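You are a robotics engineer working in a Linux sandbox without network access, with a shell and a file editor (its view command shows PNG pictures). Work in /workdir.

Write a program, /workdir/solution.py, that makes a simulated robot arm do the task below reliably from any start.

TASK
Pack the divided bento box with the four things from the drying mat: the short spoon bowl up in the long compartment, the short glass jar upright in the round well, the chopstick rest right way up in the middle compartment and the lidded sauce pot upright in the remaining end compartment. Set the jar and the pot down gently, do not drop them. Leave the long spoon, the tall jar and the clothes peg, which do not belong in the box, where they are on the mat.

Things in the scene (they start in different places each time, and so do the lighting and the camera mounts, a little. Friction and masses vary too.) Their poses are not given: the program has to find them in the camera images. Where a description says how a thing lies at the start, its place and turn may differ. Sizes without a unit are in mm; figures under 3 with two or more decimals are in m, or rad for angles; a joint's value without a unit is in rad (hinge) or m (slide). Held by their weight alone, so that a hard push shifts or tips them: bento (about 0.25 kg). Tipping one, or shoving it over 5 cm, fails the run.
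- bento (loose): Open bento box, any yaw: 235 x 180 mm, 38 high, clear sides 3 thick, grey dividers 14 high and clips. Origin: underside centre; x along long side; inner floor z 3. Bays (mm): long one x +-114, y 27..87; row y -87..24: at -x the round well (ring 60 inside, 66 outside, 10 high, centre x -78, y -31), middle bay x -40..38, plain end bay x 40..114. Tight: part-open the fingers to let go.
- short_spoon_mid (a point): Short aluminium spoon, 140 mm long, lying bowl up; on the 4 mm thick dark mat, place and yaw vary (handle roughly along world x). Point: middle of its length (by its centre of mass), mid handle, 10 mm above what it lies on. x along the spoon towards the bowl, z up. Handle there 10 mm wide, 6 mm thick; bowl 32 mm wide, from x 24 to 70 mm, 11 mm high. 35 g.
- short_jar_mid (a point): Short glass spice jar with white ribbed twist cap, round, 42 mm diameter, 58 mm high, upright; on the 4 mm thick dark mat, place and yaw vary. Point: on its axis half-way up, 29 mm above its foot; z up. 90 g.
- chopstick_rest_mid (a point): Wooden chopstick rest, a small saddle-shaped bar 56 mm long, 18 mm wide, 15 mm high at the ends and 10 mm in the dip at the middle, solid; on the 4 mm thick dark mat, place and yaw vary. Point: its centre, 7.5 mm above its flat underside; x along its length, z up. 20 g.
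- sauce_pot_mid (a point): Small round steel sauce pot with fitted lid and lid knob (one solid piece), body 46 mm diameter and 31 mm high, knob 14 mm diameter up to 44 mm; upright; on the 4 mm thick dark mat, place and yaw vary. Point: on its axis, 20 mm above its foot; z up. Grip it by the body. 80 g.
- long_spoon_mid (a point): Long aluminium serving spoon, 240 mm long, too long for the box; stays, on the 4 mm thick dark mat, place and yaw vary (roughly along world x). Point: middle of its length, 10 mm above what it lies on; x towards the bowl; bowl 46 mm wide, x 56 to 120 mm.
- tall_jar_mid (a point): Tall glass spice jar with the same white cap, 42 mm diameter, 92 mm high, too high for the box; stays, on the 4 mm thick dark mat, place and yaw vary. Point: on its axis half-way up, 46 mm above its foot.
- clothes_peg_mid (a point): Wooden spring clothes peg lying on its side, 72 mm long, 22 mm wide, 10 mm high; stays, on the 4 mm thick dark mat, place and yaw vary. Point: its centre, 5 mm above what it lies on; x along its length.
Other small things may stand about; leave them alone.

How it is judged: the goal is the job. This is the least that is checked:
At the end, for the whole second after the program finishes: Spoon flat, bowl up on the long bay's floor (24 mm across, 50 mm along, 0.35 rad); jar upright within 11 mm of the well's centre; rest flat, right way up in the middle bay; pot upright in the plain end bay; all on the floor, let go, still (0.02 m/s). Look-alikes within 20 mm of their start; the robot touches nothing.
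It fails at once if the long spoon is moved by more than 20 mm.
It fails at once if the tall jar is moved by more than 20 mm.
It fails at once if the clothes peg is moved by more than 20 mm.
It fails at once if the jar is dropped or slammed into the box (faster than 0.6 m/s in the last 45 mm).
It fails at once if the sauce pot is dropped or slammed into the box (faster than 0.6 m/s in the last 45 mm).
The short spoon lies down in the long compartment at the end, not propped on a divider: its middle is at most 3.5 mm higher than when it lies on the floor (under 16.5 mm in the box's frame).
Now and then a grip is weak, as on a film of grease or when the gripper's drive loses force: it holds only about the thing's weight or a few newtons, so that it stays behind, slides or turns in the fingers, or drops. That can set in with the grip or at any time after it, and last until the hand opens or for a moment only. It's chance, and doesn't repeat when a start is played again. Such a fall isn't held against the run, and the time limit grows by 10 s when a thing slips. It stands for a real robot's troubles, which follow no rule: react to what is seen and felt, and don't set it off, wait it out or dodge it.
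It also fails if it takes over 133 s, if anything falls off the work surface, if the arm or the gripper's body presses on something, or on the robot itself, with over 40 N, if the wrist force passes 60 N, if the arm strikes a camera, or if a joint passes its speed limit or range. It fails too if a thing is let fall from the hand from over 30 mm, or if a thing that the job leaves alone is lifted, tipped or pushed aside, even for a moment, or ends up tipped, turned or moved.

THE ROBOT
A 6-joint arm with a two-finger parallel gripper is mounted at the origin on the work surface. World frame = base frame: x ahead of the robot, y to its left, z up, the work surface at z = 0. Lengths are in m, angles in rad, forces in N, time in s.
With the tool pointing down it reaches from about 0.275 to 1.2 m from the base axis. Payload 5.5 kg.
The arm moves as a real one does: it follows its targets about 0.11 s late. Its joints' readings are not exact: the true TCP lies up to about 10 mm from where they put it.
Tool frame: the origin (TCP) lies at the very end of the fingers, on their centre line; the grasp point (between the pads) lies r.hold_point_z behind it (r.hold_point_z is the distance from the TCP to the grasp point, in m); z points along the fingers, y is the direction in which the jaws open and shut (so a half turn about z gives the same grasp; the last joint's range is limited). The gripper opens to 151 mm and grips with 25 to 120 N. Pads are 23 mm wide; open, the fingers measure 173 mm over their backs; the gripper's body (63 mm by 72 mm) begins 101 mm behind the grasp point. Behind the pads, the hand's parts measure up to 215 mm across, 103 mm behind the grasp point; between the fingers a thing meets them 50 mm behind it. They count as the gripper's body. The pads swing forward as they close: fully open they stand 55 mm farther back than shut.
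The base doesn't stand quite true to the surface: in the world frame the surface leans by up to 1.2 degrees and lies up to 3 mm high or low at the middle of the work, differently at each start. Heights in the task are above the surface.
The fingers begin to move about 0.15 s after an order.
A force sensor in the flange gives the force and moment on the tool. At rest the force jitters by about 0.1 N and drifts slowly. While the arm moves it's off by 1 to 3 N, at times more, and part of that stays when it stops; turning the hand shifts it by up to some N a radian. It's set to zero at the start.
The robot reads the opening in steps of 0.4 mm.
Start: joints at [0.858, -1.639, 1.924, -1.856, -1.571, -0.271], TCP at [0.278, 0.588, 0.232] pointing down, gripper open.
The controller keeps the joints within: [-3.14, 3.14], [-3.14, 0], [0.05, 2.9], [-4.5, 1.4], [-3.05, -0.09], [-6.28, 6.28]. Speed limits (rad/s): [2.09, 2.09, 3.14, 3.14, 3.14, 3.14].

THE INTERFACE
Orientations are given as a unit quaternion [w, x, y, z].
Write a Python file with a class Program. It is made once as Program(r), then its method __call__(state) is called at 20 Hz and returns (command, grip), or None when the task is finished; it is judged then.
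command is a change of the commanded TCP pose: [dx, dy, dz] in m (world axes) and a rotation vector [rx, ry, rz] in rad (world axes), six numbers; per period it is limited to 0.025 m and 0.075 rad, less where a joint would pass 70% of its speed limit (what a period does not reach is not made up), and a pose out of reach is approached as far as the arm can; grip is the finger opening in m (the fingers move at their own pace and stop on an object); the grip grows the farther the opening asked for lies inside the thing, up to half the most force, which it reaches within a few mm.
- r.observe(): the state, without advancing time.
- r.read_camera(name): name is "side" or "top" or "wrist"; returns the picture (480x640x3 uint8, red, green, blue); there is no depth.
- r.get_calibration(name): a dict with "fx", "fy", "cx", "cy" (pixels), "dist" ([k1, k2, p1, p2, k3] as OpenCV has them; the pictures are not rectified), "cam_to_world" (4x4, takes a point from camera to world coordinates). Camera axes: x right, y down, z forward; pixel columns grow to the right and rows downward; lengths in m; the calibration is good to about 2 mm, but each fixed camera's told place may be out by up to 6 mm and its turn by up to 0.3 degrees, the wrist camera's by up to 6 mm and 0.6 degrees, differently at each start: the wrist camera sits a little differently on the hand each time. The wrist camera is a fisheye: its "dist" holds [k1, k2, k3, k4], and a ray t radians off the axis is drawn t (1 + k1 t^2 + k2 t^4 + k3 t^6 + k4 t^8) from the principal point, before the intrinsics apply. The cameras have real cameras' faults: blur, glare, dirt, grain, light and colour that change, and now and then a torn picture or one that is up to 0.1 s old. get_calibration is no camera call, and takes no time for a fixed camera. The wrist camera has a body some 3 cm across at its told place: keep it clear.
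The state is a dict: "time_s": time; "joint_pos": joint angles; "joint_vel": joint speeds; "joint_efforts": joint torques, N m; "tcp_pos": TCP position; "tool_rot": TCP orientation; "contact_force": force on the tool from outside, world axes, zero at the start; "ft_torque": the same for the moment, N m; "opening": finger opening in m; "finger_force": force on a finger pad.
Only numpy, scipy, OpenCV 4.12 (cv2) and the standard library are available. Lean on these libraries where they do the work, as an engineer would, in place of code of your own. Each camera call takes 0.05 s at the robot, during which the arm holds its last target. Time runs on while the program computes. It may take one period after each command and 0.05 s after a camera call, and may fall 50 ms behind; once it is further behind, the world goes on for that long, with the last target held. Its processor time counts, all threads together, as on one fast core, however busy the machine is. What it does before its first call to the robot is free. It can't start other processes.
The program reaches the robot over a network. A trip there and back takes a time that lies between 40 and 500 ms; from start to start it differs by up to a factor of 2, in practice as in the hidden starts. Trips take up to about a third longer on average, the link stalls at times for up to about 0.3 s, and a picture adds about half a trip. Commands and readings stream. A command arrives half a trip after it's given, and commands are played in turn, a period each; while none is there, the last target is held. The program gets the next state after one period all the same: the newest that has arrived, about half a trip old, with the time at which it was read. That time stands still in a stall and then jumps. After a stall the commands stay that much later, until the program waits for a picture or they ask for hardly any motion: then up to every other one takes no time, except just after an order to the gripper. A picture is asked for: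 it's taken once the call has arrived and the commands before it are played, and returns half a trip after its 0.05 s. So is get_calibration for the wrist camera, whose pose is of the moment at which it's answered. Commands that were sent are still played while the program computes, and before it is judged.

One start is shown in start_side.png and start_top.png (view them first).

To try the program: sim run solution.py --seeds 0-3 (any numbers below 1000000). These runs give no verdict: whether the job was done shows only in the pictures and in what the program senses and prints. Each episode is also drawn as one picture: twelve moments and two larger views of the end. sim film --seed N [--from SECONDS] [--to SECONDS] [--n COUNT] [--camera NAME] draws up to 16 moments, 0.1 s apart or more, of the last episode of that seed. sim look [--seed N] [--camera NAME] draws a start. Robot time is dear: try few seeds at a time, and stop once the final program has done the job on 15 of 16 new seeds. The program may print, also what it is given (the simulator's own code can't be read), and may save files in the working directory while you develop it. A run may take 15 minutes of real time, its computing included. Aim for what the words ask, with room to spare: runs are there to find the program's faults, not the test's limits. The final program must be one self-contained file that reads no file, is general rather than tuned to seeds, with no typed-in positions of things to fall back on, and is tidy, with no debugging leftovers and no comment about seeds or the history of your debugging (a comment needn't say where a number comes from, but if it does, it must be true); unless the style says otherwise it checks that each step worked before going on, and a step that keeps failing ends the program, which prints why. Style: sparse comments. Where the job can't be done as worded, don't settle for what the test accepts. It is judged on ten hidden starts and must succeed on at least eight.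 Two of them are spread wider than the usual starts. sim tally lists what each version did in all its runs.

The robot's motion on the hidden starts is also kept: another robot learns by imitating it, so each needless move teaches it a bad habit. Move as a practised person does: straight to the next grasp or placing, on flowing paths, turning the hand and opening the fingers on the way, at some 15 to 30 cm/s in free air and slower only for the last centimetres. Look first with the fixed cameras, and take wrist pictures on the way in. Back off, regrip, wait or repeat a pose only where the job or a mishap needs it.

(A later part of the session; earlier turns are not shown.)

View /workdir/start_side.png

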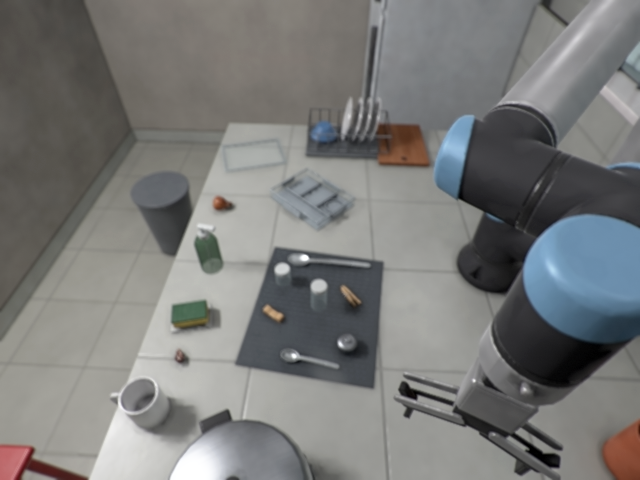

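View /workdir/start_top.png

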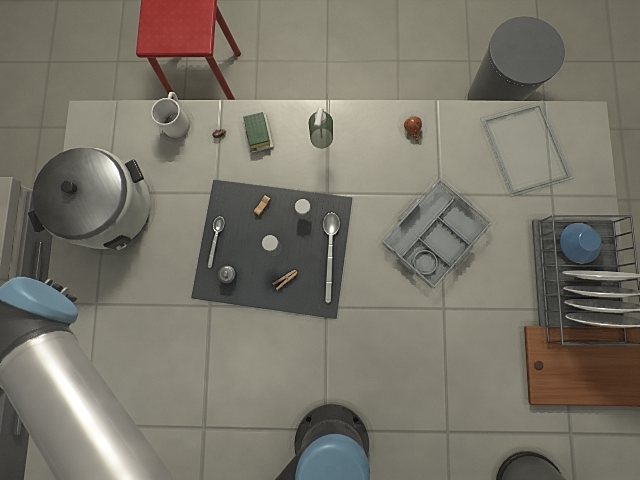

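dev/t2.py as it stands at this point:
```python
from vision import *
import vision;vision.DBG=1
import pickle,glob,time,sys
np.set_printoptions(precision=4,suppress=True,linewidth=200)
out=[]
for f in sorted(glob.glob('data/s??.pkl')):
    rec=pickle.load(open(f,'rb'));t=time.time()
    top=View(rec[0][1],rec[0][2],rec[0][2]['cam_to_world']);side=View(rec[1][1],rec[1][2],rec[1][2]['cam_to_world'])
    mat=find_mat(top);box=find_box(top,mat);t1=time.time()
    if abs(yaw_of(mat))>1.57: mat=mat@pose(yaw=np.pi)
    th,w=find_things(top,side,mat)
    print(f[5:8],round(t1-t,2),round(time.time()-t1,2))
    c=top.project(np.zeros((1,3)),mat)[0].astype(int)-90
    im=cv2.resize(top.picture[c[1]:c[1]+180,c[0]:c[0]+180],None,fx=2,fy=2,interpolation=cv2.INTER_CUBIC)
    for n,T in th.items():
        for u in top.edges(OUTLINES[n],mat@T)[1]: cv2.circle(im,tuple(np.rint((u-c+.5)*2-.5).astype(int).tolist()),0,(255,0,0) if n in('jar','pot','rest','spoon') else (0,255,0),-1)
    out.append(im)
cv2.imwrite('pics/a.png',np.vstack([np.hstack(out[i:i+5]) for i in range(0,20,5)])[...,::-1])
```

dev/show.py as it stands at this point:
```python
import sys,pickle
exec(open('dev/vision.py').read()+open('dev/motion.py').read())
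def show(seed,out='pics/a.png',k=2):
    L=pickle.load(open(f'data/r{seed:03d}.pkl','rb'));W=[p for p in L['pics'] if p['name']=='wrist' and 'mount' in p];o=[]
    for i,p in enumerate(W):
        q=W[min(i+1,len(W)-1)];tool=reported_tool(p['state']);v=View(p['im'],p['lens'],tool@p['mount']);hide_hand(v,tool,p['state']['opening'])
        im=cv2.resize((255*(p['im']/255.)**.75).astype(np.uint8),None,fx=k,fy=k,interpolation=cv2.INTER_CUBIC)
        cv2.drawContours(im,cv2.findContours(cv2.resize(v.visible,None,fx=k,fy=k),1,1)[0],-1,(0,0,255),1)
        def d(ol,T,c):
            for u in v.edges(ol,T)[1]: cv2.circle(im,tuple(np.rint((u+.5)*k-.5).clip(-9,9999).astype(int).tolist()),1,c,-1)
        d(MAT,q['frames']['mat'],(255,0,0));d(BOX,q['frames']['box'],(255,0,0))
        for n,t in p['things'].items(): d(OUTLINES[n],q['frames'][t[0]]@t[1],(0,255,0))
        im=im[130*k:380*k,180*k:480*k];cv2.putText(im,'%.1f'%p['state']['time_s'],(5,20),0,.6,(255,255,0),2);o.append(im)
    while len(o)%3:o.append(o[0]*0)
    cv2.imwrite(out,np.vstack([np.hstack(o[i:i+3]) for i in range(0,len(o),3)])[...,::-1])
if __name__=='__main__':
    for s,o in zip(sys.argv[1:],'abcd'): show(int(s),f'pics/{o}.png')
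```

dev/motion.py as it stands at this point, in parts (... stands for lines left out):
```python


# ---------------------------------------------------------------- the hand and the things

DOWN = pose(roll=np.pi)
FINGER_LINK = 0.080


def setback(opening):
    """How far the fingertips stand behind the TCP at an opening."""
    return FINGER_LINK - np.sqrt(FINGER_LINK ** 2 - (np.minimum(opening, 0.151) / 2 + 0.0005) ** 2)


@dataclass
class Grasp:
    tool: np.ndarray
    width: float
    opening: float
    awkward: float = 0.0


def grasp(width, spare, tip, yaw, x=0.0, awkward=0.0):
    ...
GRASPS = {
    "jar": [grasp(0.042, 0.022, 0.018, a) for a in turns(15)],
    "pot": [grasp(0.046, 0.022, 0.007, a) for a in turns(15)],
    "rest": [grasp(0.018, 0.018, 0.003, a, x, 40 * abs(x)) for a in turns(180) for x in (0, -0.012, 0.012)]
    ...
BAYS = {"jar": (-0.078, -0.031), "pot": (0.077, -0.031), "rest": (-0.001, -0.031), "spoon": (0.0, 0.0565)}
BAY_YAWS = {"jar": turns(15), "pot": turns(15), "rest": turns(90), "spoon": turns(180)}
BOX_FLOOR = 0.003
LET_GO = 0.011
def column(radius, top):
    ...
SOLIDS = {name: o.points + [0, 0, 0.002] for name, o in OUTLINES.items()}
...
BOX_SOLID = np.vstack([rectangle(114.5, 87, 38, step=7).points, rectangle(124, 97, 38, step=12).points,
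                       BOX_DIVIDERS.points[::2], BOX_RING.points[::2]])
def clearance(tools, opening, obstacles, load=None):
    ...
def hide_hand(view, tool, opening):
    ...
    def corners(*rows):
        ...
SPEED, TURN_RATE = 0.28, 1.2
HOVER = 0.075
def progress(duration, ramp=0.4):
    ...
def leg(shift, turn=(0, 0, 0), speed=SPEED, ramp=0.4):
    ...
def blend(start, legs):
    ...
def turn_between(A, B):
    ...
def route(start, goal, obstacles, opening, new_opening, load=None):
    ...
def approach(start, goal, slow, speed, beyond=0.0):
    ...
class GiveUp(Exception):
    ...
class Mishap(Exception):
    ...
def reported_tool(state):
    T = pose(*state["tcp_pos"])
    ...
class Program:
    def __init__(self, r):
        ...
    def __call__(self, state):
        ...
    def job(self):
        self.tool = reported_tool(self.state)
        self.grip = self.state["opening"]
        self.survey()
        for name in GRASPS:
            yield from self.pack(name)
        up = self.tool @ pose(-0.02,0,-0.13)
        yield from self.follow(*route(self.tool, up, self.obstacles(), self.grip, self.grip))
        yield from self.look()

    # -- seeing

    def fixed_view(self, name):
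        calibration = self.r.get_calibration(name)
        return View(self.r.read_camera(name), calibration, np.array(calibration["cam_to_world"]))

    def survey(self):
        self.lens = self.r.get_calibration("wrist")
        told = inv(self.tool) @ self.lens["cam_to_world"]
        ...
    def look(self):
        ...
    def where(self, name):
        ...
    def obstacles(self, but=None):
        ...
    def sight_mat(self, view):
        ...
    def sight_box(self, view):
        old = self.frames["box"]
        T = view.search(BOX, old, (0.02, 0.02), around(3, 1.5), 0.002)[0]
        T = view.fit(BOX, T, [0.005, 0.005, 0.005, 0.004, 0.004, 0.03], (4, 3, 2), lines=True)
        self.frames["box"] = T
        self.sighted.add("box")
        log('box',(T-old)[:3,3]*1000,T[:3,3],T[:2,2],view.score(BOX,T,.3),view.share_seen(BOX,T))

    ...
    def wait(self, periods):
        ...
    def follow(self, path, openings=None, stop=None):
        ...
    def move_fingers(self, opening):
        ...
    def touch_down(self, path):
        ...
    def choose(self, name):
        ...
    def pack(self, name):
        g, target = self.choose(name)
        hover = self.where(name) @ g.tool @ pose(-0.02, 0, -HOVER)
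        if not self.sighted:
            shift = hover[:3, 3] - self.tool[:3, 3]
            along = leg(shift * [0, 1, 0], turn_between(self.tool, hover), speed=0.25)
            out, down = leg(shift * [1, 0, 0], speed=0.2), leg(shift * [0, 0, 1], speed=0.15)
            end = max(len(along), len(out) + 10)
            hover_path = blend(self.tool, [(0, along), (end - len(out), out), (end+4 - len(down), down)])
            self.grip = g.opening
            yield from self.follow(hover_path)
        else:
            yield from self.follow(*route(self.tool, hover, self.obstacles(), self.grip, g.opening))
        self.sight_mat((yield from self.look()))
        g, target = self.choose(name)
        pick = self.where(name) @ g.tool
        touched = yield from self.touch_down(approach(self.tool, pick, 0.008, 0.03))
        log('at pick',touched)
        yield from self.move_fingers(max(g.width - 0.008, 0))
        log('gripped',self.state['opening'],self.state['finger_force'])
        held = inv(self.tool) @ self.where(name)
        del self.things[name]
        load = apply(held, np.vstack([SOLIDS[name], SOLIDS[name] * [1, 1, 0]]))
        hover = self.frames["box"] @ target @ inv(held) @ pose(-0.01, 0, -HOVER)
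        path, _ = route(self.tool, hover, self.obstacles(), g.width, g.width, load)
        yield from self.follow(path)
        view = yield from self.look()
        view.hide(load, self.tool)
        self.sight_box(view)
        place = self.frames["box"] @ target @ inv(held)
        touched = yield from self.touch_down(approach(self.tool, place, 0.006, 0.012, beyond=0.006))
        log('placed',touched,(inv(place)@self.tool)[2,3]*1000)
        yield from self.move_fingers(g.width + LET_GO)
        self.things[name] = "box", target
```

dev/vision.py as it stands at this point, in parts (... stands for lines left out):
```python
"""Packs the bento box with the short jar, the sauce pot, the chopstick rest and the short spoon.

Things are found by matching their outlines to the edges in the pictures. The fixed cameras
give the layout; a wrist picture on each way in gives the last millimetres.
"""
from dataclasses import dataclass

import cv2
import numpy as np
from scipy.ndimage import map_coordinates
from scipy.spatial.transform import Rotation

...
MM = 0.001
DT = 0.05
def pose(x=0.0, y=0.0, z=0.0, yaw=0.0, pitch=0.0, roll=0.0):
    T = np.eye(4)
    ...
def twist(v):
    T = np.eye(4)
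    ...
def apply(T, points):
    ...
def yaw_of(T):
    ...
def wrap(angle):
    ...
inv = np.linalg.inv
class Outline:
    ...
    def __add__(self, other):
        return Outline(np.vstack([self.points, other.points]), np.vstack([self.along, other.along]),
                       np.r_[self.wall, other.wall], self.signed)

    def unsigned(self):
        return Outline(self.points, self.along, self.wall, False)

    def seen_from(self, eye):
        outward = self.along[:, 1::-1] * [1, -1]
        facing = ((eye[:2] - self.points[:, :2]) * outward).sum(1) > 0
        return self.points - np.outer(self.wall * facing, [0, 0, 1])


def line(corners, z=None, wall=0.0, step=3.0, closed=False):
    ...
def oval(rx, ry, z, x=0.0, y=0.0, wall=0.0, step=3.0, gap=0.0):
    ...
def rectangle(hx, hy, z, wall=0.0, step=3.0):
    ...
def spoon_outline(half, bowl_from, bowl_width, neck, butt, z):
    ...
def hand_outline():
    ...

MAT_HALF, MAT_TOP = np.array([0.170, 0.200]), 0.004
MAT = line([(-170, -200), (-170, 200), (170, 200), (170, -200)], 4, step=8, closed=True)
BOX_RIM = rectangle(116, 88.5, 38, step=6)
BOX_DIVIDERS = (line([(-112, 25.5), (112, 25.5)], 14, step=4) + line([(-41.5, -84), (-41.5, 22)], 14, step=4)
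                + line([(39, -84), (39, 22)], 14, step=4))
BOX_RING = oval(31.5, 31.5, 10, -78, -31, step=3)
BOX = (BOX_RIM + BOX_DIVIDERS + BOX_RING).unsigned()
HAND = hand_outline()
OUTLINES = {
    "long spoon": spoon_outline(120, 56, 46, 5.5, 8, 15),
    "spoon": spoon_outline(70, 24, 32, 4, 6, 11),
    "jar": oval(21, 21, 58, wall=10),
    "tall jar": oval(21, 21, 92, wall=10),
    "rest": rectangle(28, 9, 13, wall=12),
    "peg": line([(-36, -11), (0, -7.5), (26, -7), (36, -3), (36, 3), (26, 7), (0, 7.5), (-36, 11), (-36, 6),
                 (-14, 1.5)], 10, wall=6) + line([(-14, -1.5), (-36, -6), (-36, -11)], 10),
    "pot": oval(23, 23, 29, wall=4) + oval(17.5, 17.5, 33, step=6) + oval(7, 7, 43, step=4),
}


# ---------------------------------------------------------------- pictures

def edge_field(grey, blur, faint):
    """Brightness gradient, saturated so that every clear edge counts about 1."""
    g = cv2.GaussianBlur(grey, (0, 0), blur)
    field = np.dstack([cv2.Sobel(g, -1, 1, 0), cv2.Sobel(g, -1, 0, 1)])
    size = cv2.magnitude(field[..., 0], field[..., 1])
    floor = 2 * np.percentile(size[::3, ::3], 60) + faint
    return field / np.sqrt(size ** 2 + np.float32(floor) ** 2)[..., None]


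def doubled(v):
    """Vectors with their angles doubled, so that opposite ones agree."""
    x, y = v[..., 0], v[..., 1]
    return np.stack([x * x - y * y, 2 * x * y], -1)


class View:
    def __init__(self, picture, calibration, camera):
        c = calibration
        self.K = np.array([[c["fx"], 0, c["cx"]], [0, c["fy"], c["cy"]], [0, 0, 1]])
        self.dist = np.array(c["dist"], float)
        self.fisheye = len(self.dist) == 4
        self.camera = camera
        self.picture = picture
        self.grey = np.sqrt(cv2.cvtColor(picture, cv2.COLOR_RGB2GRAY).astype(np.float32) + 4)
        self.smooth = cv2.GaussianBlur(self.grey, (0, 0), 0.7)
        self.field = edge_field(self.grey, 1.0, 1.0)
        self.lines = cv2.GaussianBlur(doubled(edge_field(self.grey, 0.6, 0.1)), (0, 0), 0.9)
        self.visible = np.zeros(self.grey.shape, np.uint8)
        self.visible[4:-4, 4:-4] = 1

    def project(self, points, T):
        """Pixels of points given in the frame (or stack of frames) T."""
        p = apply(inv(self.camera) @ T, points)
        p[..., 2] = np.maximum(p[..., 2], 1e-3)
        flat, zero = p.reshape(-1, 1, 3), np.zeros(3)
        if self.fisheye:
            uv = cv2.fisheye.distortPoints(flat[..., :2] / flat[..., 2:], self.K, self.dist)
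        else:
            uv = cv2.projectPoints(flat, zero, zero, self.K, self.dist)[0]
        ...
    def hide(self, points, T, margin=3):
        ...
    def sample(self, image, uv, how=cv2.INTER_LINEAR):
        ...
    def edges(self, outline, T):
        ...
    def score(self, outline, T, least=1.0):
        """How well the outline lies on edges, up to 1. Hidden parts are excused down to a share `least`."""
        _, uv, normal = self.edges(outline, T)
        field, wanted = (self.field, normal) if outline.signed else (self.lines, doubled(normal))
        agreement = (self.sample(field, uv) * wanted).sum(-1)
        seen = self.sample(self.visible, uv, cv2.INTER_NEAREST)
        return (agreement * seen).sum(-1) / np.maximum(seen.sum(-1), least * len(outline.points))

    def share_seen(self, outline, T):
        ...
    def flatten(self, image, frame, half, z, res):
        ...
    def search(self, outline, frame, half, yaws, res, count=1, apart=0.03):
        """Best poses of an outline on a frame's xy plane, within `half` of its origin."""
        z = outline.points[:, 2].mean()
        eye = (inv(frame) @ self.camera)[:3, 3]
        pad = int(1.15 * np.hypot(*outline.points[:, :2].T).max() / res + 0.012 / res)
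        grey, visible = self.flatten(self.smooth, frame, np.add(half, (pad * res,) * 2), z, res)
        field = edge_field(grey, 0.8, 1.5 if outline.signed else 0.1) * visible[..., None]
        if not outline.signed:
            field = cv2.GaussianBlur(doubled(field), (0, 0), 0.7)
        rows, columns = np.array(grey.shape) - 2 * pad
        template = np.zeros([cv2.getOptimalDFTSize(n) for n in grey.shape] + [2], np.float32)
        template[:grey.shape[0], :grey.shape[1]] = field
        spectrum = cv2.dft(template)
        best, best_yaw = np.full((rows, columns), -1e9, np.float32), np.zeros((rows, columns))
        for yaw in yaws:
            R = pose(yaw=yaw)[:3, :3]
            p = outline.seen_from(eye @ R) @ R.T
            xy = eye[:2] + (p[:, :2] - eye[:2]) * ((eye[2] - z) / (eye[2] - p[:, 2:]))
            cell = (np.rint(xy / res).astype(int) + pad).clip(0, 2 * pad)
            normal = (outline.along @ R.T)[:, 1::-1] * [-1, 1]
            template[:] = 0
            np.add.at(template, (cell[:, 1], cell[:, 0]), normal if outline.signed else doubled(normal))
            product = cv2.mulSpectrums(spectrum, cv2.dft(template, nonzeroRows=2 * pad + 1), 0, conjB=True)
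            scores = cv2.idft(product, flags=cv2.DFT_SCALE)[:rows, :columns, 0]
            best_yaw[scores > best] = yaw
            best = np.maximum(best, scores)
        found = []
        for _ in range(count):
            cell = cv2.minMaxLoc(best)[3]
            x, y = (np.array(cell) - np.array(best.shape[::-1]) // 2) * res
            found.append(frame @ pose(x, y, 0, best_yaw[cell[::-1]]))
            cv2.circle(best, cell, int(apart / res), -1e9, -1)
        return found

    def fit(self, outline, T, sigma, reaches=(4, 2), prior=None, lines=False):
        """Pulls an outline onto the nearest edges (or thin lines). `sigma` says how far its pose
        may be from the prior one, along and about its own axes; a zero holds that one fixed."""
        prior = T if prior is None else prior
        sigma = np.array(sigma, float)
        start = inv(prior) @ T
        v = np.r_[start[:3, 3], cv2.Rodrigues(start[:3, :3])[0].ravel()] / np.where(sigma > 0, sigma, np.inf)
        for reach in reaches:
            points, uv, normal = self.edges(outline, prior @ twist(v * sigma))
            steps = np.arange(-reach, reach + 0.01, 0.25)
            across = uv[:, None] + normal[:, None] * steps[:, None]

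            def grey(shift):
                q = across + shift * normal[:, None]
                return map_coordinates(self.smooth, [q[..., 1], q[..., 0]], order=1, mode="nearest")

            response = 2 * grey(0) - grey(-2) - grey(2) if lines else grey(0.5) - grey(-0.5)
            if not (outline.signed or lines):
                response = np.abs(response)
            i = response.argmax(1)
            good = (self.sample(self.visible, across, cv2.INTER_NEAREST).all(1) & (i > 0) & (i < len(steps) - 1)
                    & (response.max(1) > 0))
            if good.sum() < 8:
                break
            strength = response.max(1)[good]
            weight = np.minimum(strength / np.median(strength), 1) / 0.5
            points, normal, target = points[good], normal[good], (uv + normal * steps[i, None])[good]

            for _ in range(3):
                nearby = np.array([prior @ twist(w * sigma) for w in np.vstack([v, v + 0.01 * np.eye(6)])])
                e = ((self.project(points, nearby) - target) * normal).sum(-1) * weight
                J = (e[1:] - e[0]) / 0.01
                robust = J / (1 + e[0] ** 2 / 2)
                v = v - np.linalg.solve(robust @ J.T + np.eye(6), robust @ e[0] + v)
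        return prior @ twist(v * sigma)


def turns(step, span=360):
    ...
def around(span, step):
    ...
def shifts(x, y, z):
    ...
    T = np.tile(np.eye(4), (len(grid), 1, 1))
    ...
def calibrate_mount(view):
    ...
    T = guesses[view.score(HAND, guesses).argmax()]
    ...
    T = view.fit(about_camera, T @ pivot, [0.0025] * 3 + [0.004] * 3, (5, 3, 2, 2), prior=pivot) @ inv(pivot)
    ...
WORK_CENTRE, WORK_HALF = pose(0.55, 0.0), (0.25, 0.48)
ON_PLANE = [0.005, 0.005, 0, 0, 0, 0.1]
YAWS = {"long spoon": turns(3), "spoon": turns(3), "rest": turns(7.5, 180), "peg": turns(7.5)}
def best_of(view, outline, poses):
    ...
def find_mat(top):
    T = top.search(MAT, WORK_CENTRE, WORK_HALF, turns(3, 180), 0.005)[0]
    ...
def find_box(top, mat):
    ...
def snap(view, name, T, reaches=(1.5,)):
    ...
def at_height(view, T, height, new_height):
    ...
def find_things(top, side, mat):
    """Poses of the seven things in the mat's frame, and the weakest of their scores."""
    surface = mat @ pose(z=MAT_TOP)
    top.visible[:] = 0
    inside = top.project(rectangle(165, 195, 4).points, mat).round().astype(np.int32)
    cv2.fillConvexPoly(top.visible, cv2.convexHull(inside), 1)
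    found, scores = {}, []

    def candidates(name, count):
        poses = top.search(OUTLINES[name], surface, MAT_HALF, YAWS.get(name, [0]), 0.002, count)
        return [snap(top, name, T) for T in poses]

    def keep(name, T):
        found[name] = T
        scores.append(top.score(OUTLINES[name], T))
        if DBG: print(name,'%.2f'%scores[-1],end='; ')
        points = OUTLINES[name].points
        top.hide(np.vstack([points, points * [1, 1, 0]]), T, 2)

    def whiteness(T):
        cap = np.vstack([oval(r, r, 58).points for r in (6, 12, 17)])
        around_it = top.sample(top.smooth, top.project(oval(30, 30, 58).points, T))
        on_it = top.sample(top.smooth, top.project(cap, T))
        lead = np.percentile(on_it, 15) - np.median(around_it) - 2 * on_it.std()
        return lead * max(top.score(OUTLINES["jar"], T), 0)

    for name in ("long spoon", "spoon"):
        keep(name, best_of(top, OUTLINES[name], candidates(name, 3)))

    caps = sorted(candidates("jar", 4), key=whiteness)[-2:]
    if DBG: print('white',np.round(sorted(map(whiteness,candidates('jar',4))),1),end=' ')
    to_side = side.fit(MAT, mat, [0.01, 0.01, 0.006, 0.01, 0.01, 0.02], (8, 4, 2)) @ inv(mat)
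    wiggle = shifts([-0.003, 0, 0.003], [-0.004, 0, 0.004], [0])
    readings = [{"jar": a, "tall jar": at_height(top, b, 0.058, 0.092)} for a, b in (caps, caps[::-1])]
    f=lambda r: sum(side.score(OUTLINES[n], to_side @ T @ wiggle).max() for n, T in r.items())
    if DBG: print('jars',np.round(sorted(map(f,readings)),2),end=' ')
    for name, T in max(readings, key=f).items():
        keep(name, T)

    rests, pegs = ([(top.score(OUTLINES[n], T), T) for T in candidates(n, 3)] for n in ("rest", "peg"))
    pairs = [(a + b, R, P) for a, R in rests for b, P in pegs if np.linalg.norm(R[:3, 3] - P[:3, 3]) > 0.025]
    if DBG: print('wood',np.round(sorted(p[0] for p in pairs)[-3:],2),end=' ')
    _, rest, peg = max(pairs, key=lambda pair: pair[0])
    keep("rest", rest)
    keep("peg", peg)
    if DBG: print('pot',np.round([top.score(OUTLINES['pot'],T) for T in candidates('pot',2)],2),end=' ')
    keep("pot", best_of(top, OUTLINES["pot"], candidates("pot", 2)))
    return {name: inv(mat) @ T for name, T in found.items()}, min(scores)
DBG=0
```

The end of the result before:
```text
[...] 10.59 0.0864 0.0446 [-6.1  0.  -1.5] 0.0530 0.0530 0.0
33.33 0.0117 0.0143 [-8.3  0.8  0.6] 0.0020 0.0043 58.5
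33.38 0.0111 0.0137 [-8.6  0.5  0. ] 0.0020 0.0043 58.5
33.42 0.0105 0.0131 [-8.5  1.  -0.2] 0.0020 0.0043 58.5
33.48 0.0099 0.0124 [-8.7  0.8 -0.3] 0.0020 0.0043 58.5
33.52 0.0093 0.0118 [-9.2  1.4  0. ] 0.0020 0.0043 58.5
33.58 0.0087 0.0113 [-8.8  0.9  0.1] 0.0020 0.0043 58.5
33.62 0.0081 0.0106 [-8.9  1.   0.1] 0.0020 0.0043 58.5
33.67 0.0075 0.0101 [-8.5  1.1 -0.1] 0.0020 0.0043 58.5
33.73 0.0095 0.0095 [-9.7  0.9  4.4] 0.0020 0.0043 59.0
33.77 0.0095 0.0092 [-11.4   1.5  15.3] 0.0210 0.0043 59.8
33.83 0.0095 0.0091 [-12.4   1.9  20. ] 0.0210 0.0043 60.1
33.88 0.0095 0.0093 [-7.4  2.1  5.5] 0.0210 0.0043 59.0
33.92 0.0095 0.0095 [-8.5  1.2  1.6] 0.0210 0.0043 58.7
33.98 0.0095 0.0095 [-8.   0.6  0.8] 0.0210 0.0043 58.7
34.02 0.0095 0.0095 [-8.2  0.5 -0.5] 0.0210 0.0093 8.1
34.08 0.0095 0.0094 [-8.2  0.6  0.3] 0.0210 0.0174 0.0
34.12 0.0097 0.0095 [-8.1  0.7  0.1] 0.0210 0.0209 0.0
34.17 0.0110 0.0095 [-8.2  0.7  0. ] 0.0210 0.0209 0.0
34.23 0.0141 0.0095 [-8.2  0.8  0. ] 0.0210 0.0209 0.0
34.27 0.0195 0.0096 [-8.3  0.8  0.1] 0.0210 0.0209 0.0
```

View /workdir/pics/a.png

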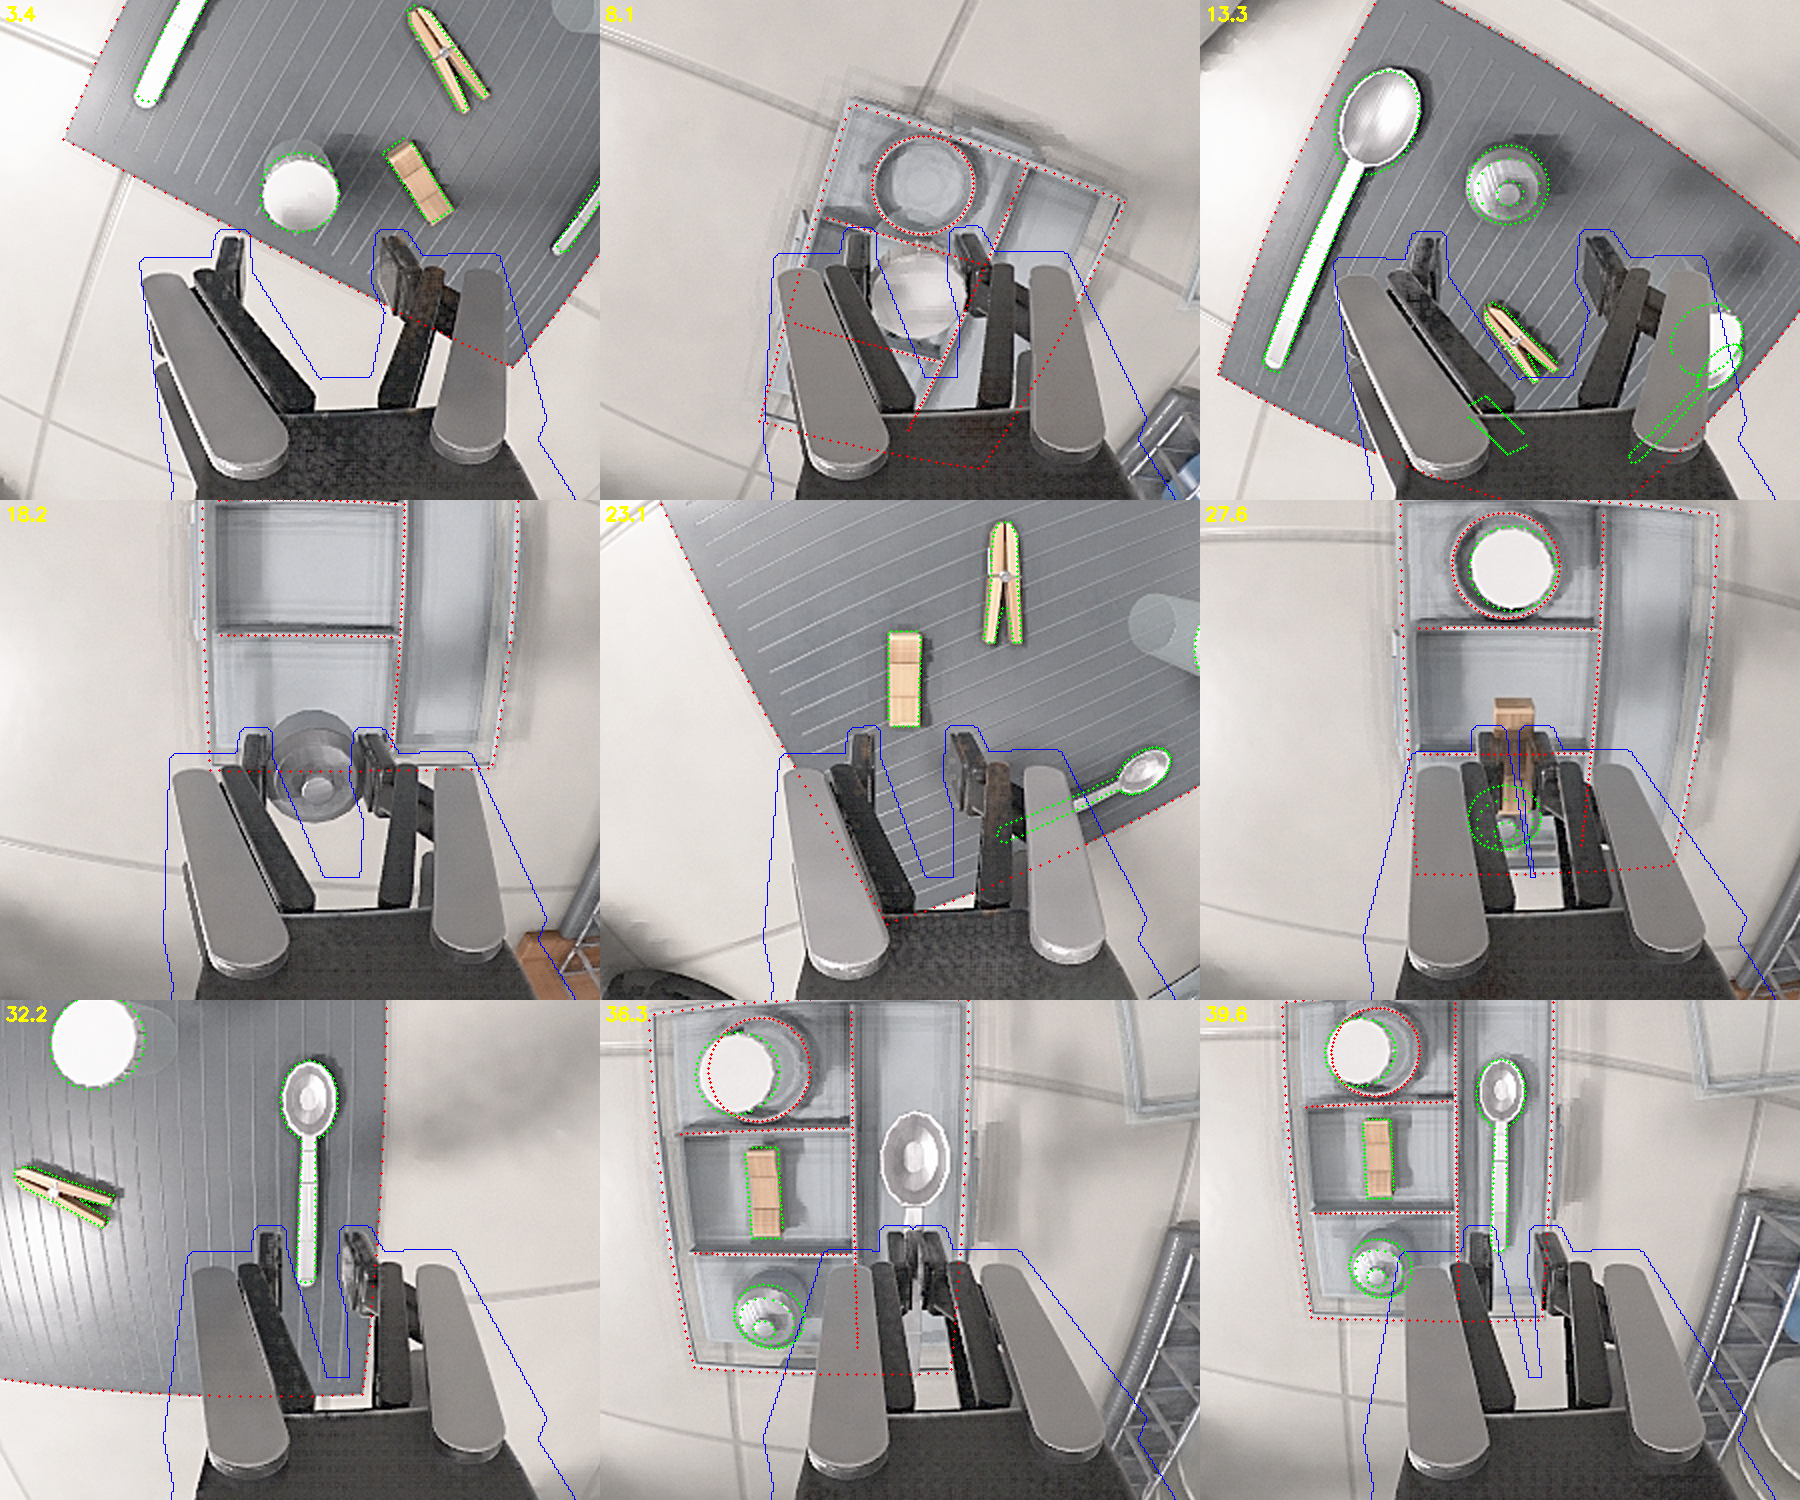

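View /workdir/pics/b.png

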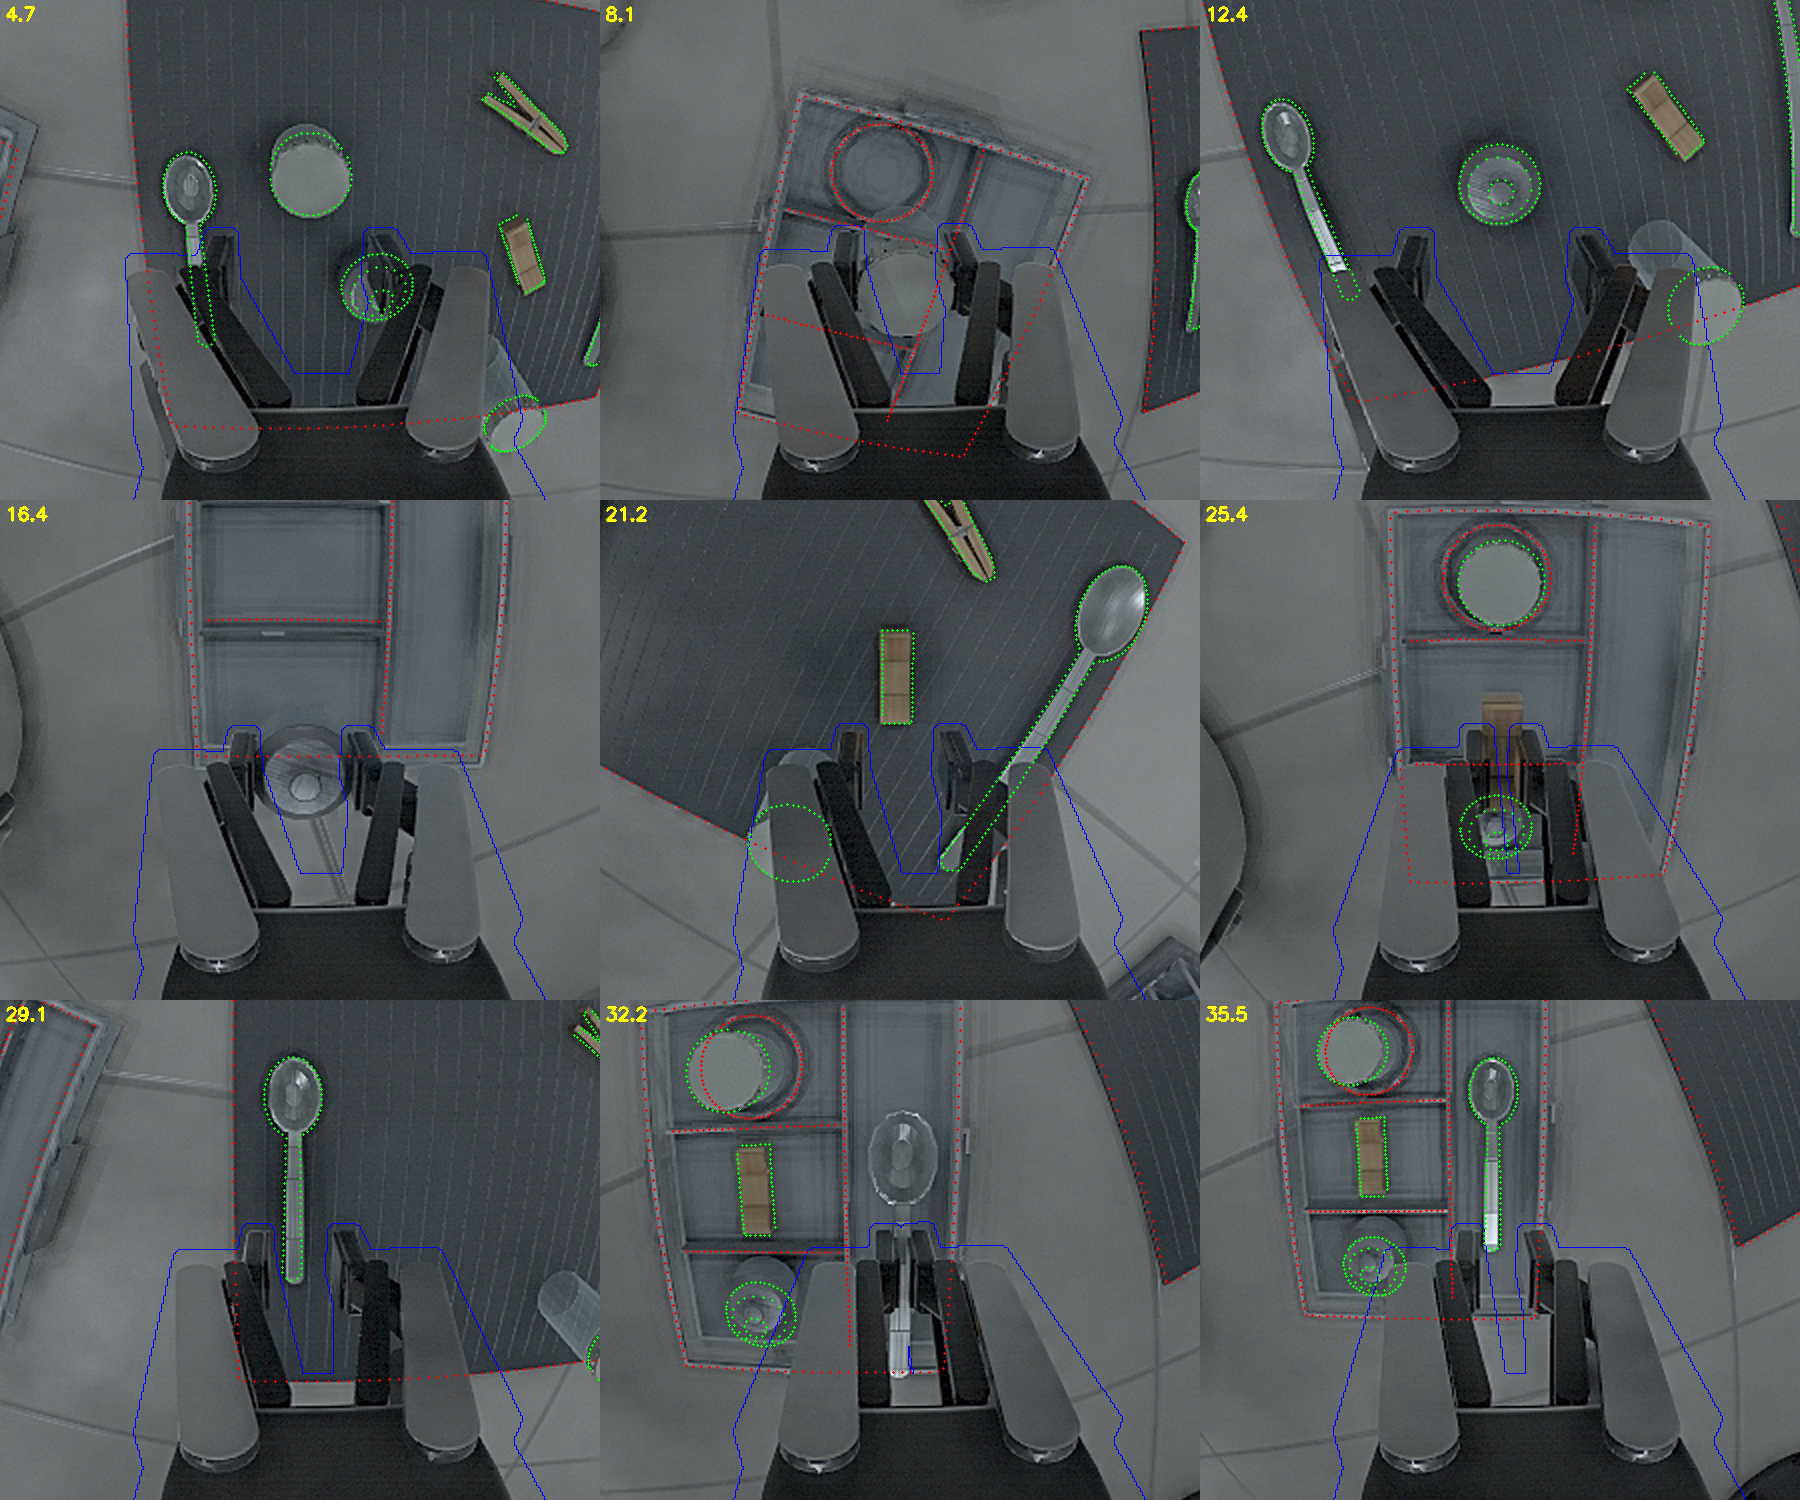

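```bash
cd /workdir; python3 - <<'E'
s=open('dev/vision.py').read()
a=s.index("@dataclass\nclass Outline");b=s.index("    def seen_from")
s=s[:a]+'''STEP, EDGE, RIDGE = "step", "edge", "ridge"


@dataclass
class Outline:
    """Points on a STEP (brighter to the left of `along`), an EDGE of either sense or a bright RIDGE.
    Where a side wall faces the camera, the outline is seen `wall` lower, at the wall's foot."""
    points: np.ndarray
    along: np.ndarray
    wall: np.ndarray
    kind: str = STEP

    def __add__(self, other):
        return Outline(np.vstack([self.points, other.points]), np.vstack([self.along, other.along]),
                       np.r_[self.wall, other.wall], self.kind)

    def as_kind(self, kind):
        return replace(self, kind=kind)

'''+s[b:]
s=s.replace("import dataclass","import dataclass, replace")
s=s.replace("BOX = (BOX_RIM + BOX_DIVIDERS + BOX_RING).unsigned()","BOX = (BOX_RIM + BOX_DIVIDERS + BOX_RING).as_kind(EDGE)\nBOX_NEAR = BOX.as_kind(RIDGE)")
a=s.index("def edge_field");b=s.index("class View")
s=s[:a]+'''def doubled(v):
    """Vectors with their angles doubled, so that opposite ones agree."""
    x, y = v[..., 0], v[..., 1]
    return np.stack([x * x - y * y, 2 * x * y], -1)


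def edge_field(grey, kind):
    """Direction of the edges of one kind at each pixel; a clear edge has a length near 1."""
    blur, faint = {STEP: (0.9, 1.2), EDGE: (0.6, 0.1), RIDGE: (1.0, 0.4)}[kind]
    g = cv2.GaussianBlur(grey, (0, 0), blur)
    if kind == RIDGE:
        a, b = cv2.Sobel(g, -1, 0, 2) - cv2.Sobel(g, -1, 2, 0), -2 * cv2.Sobel(g, -1, 1, 1)
    else:
        a, b = cv2.Sobel(g, -1, 1, 0), cv2.Sobel(g, -1, 0, 1)
    size = cv2.magnitude(a, b)
    floor = np.float32(2 * np.percentile(size[::3, ::3], 60) + faint)
    field = np.dstack([a, b]) / np.sqrt(size ** 2 + floor ** 2)[..., None]
    return cv2.GaussianBlur(doubled(field), (0, 0), 0.8) if kind == EDGE else field


def expected(normal, kind):
    return normal if kind == STEP else doubled(normal)


'''+s[b:]
a=s.index("        self.field = edge_field");b=s.index("        self.visible = np.zeros")
s=s[:a]+"        self.field = cache(lambda kind: edge_field(self.grey, kind))\n"+s[b:]
s=s.replace("import dataclass, replace","import dataclass, replace\nfrom functools import cache")
s=s.replace("cache(lambda kind: edge_field(self.grey, kind))","cache(partial(edge_field, self.grey))").replace("import cache","import cache, partial")
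s=s.replace('''        field, wanted = (self.field, normal) if outline.signed else (self.lines, doubled(normal))
        agreement = (self.sample(field, uv) * wanted).sum(-1)
''','''        agreement = (self.sample(self.field(outline.kind), uv) * expected(normal, outline.kind)).sum(-1)
''')
a=s.index("        field = edge_field(grey, 0.8");b=s.index("        rows, columns")
s=s[:a]+"        field = edge_field(grey, outline.kind) * visible[..., None]\n"+s[b:]
s=s.replace("normal if outline.signed else doubled(normal))","expected(normal, outline.kind))")
s=s.replace(", prior=None, lines=False)",", prior=None)")
s=s.replace('''            response = 2 * grey(0) - grey(-2) - grey(2) if lines else grey(0.5) - grey(-0.5)
            if not (outline.signed or lines):
''','''            response = grey(0) - np.maximum(grey(-2), grey(2)) if outline.kind == RIDGE else grey(0.5) - grey(-0.5)
            if outline.kind == EDGE:
''')
s=s.replace('''    for name in ("long spoon", "spoon"):
        keep(name, best_of(top, OUTLINES[name], candidates(name, 3)))
''','''    keep("long spoon", best_of(top, OUTLINES["long spoon"], candidates("long spoon", 2)))
''')
s=s.replace('''    keep("pot", best_of(top, OUTLINES["pot"], candidates("pot", 2)))
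''','''    keep("pot", best_of(top, OUTLINES["pot"], candidates("pot", 2)))
    lengthways = shifts(np.arange(-12, 13, 3) * MM, [0], [0])
    spoons = [snap(top, "spoon", T @ shift) for T in candidates("spoon", 1) for shift in lengthways]
    keep("spoon", best_of(top, OUTLINES["spoon"], spoons))
''')
open('dev/vision.py','w').write(s)
s=open('dev/motion.py').read()
s=s.replace('''        T = view.search(BOX, old, (0.02, 0.02), around(3, 1.5), 0.002)[0]
        T = view.fit(BOX, T, [0.005, 0.005, 0.005, 0.004, 0.004, 0.03], (4, 3, 2), lines=True)
''','''        T = locate_box(view, old, "box" not in self.sighted)
''').replace("view.score(BOX,T,.3)","view.score(BOX_NEAR,T,.3)")
s=s.replace("# ---------------------------------------------------------------- the hand and the things",'''def locate_box(view, guess, first):
    reach, levels = (0.025, (-0.008, 0, 0.008)) if first else (0.008, (0,))
    sigma = [0.01, 0.01, 0.006, 0.005, 0.005, 0.03] if first else [0.003, 0.003, 0.0015, 0.002, 0.002, 0.02]
    rough = [view.search(BOX_NEAR, guess @ pose(z=z), (reach, reach), around(2, 1), 0.0015)[0] for z in levels]
    return best_of(view, BOX_NEAR, [view.fit(BOX_NEAR, T, sigma, (3, 2, 2), prior=guess) for T in rough])


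# ---------------------------------------------------------------- the hand and the things''')
s=s.replace("pose(-0.01, 0, -HOVER)","pose(-0.025, 0, -HOVER)").replace("0.006, 0.012, beyond=0.006","0.005, 0.010, beyond=0.010")
s=s.replace('''        yield from self.look()

    # -- seeing''','''        yield from self.look()
        if TOUCH:
            p=self.first_pick
            yield from self.follow(*route(self.tool, p@pose(-0.02,0,-0.09), self.obstacles(), self.grip, 0.0))
            self.sight_mat((yield from self.look()))
            g=self.frames['mat']@pose(*(inv(self.frames['mat'])@p)[:2,3],MAT_TOP,yaw_of(inv(self.frames['mat'])@p))@DOWN
            t=yield from self.touch_down(approach(self.tool,g,0.006,0.008,0.008))
            log('MATTOUCH',t,(inv(g)@self.tool)[2,3]*1000)
            yield from self.follow(blend(self.tool,[(0,leg([0,0,.02]))]))

    # -- seeing''').replace("        touched = yield from self.touch_down(approach(self.tool, pick,","        self.first_pick=pick\n        touched = yield from self.touch_down(approach(self.tool, pick,")
s=s.replace("        held = inv(self.tool) @ self.where(name)\n","        held = self.held = inv(self.tool) @ self.where(name)\n")
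open('dev/motion.py','w').write(s+"TOUCH=1\n")
E
python3 dev/t2.py | grep -v '^\[' | cut -c1-200
cat > dev/t3.py <<'E'
import sys,pickle,time
exec(open('dev/vision.py').read()+open('dev/motion.py').read())
np.set_printoptions(precision=1,suppress=True)
for seed in sys.argv[1:]:
    L=pickle.load(open(f'data/r{int(seed):03d}.pkl','rb'));W=[p for p in L['pics'] if p['name']=='wrist' and 'mount' in p]
    g=W[1]['frames']['box']
    for p in W[1:8:2]+[W[8]]:
        tool=reported_tool(p['state']);v=View(p['im'],p['lens'],tool@p['mount']);hide_hand(v,tool,p['state']['opening'])
        t=time.time();T=locate_box(v,g,True)
        print(seed,T[:3,3]*1000,np.degrees(yaw_of(T)).round(1),T[:2,2]*1000,'%.2f %.2f'%(v.score(BOX_NEAR,T,.3),time.time()-t))
E
python3 dev/t3.py 0 1
```

```text
long spoon 0.96; white [-0.9 -0.5  2.9  3.1] jars [0.52 1.91] jar 0.97; tall jar 0.96; wood [1.3  1.53 1.69] rest 0.94; peg 0.76; pot [0.76 0.33] pot 0.76; spoon 0.95; s00 0.4 0.55
long spoon 0.92; white [-0.9  1.2  2.3  3.2] jars [0.45 1.74] jar 0.91; tall jar 0.85; wood [1.48 1.49 1.83] rest 0.93; peg 0.91; pot [0.8  0.37] pot 0.80; spoon 0.96; s01 0.39 0.53
long spoon 0.93; white [-0.8 -0.8  4.   4.1] jars [0.32 1.96] jar 0.97; tall jar 0.96; wood [1.37 1.52 1.84] rest 0.93; peg 0.90; pot [0.73 0.21] pot 0.73; spoon 0.88; s02 0.39 0.55
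long spoon 0.94; white [-1.  -0.3  4.2  4.2] jars [0.51 1.89] jar 0.98; tall jar 0.97; wood [1.45 1.5  1.85] rest 0.95; peg 0.90; pot [0.73 0.27] pot 0.73; spoon 0.94; s03 0.4 0.55
long spoon 0.96; white [0.6 0.8 3.6 4.1] jars [0.24 1.78] jar 0.96; tall jar 0.87; wood [1.4  1.48 1.78] rest 0.93; peg 0.85; pot [0.82 0.37] pot 0.82; spoon 0.97; s04 0.41 0.55
long spoon 0.95; white [-1.2  0.5  3.8  4.7] jars [0.38 1.89] jar 0.98; tall jar 0.96; wood [1.43 1.44 1.85] rest 0.95; peg 0.89; pot [0.81 0.42] pot 0.81; spoon 0.95; s05 0.41 0.58
long spoon 0.95; white [-1.1  1.7  3.5  4. ] jars [0.32 1.75] jar 0.84; tall jar 0.96; wood [1.44 1.46 1.82] rest 0.92; peg 0.90; pot [0.79 0.28] pot 0.79; spoon 0.96; s06 0.46 0.59
long spoon 0.95; white [-1.  -0.9  4.   4.6] jars [0.42 1.94] jar 0.98; tall jar 0.98; wood [1.41 1.49 1.88] rest 0.95; peg 0.93; pot [0.81 0.3 ] pot 0.81; spoon 0.95; s07 0.49 0.54
long spoon 0.96; white [-1.3  0.5  4.   4.2] jars [0.09 1.6 ] jar 0.97; tall jar 0.98; wood [1.33 1.45 1.87] rest 0.95; peg 0.92; pot [0.8  0.52] pot 0.80; spoon 0.96; s08 0.4 0.57
long spoon 0.84; white [-1.2  1.1  4.4  4.7] jars [0.28 1.88] jar 0.96; tall jar 0.97; wood [1.38 1.41 1.84] rest 0.93; peg 0.91; pot [0.7  0.33] pot 0.70; spoon 0.93; s09 0.4 0.55
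long spoon 0.97; white [-0.4 -0.4  4.   4.1] jars [0.42 1.86] jar 0.98; tall jar 0.90; wood [1.48 1.49 1.85] rest 0.94; peg 0.91; pot [0.76 0.41] pot 0.76; spoon 0.97; s10 0.4 0.55
long spoon 0.95; white [0.5 1.1 2.4 2.8] jars [0.26 1.69] jar 0.81; tall jar 0.79; wood [1.44 1.45 1.8 ] rest 0.92; peg 0.89; pot [0.71 0.37] pot 0.71; spoon 0.95; s11 0.41 0.56
long spoon 0.84; white [-1.3 -1.2  3.7  4.5] jars [-0.13  1.72] jar 0.96; tall jar 0.97; wood [1.33 1.4  1.79] rest 0.87; peg 0.91; pot [0.83 0.35] pot 0.83; spoon 0.96; s12 0.4 0.54
long spoon 0.95; white [-1.1  0.9  3.9  4.1] jars [0.26 1.94] jar 0.97; tall jar 0.97; wood [1.33 1.47 1.82] rest 0.93; peg 0.89; pot [0.77 0.42] pot 0.77; spoon 0.94; s13 0.43 0.59
long spoon 0.92; white [-2.5 -0.9  3.4  4.4] jars [-0.06  1.94] jar 0.98; tall jar 0.98; wood [1.37 1.38 1.81] rest 0.93; peg 0.88; pot [0.66 0.14] pot 0.66; spoon 0.69; s14 0.4 0.56
long spoon 0.91; white [-1.   1.   4.   4.2] jars [0.25 1.93] jar 0.98; tall jar 0.98; wood [1.38 1.52 1.81] rest 0.91; peg 0.90; pot [0.8  0.29] pot 0.80; spoon 0.93; s15 0.38 0.52
long spoon 0.94; white [-2.8 -1.1  4.   4.5] jars [0.28 1.78] jar 0.97; tall jar 0.97; wood [1.45 1.46 1.81] rest 0.91; peg 0.90; pot [0.56 0.24] pot 0.56; spoon 0.94; s16 0.37 0.53
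long spoon 0.96; white [-1.5 -0.7  4.1  4.4] jars [0.47 1.91] jar 0.97; tall jar 0.98; wood [1.49 1.49 1.88] rest 0.95; peg 0.93; pot [0.77 0.3 ] pot 0.77; spoon 0.96; s17 0.39 0.54
long spoon 0.96; white [-1.3  2.1  4.   4.3] jars [0.48 1.74] jar 0.85; tall jar 0.87; wood [1.4  1.47 1.78] rest 0.92; peg 0.86; pot [0.82 0.43] pot 0.82; spoon 0.96; s18 0.38 0.53
long spoon 0.95; white [-1.6 -0.8  3.6  4.1] jars [0.2  1.81] jar 0.99; tall jar 0.97; wood [1.38 1.39 1.78] rest 0.91; peg 0.87; pot [0.75 0.27] pot 0.75; spoon 0.95; s19 0.39 0.55
0 [ 595.4 -293.2    8.9] -173.6 [ -5.9 -21.1] 0.75 0.06
0 [ 593.5 -294.5    8.6] -173.7 [-15.2 -18.8] 0.73 0.06
0 [ 594.8 -294.7    8.5] -173.7 [-17.2 -25. ] 0.80 0.06
0 [ 594.  -295.2    8.1] -173.4 [-15.8 -19.5] 0.72 0.06
0 [ 594.3 -294.9    8.8] -173.4 [-12.9 -21.1] 0.79 0.06
1 [591.2 299.    6.4] 162.0 [ 7.  -8.2] 0.67 0.06
1 [590.7 300.    5.3] 162.0 [-0.3 -0.4] 0.60 0.06
1 [590.6 299.5   5.5] 162.0 [-1.9 -4.1] 0.71 0.06
1 [590.6 298.9   5.9] 161.9 [ 0.7 -2. ] 0.78 0.06
1 [591.  298.9   6.9] 161.9 [1.7 3.4] 0.73 0.06
```

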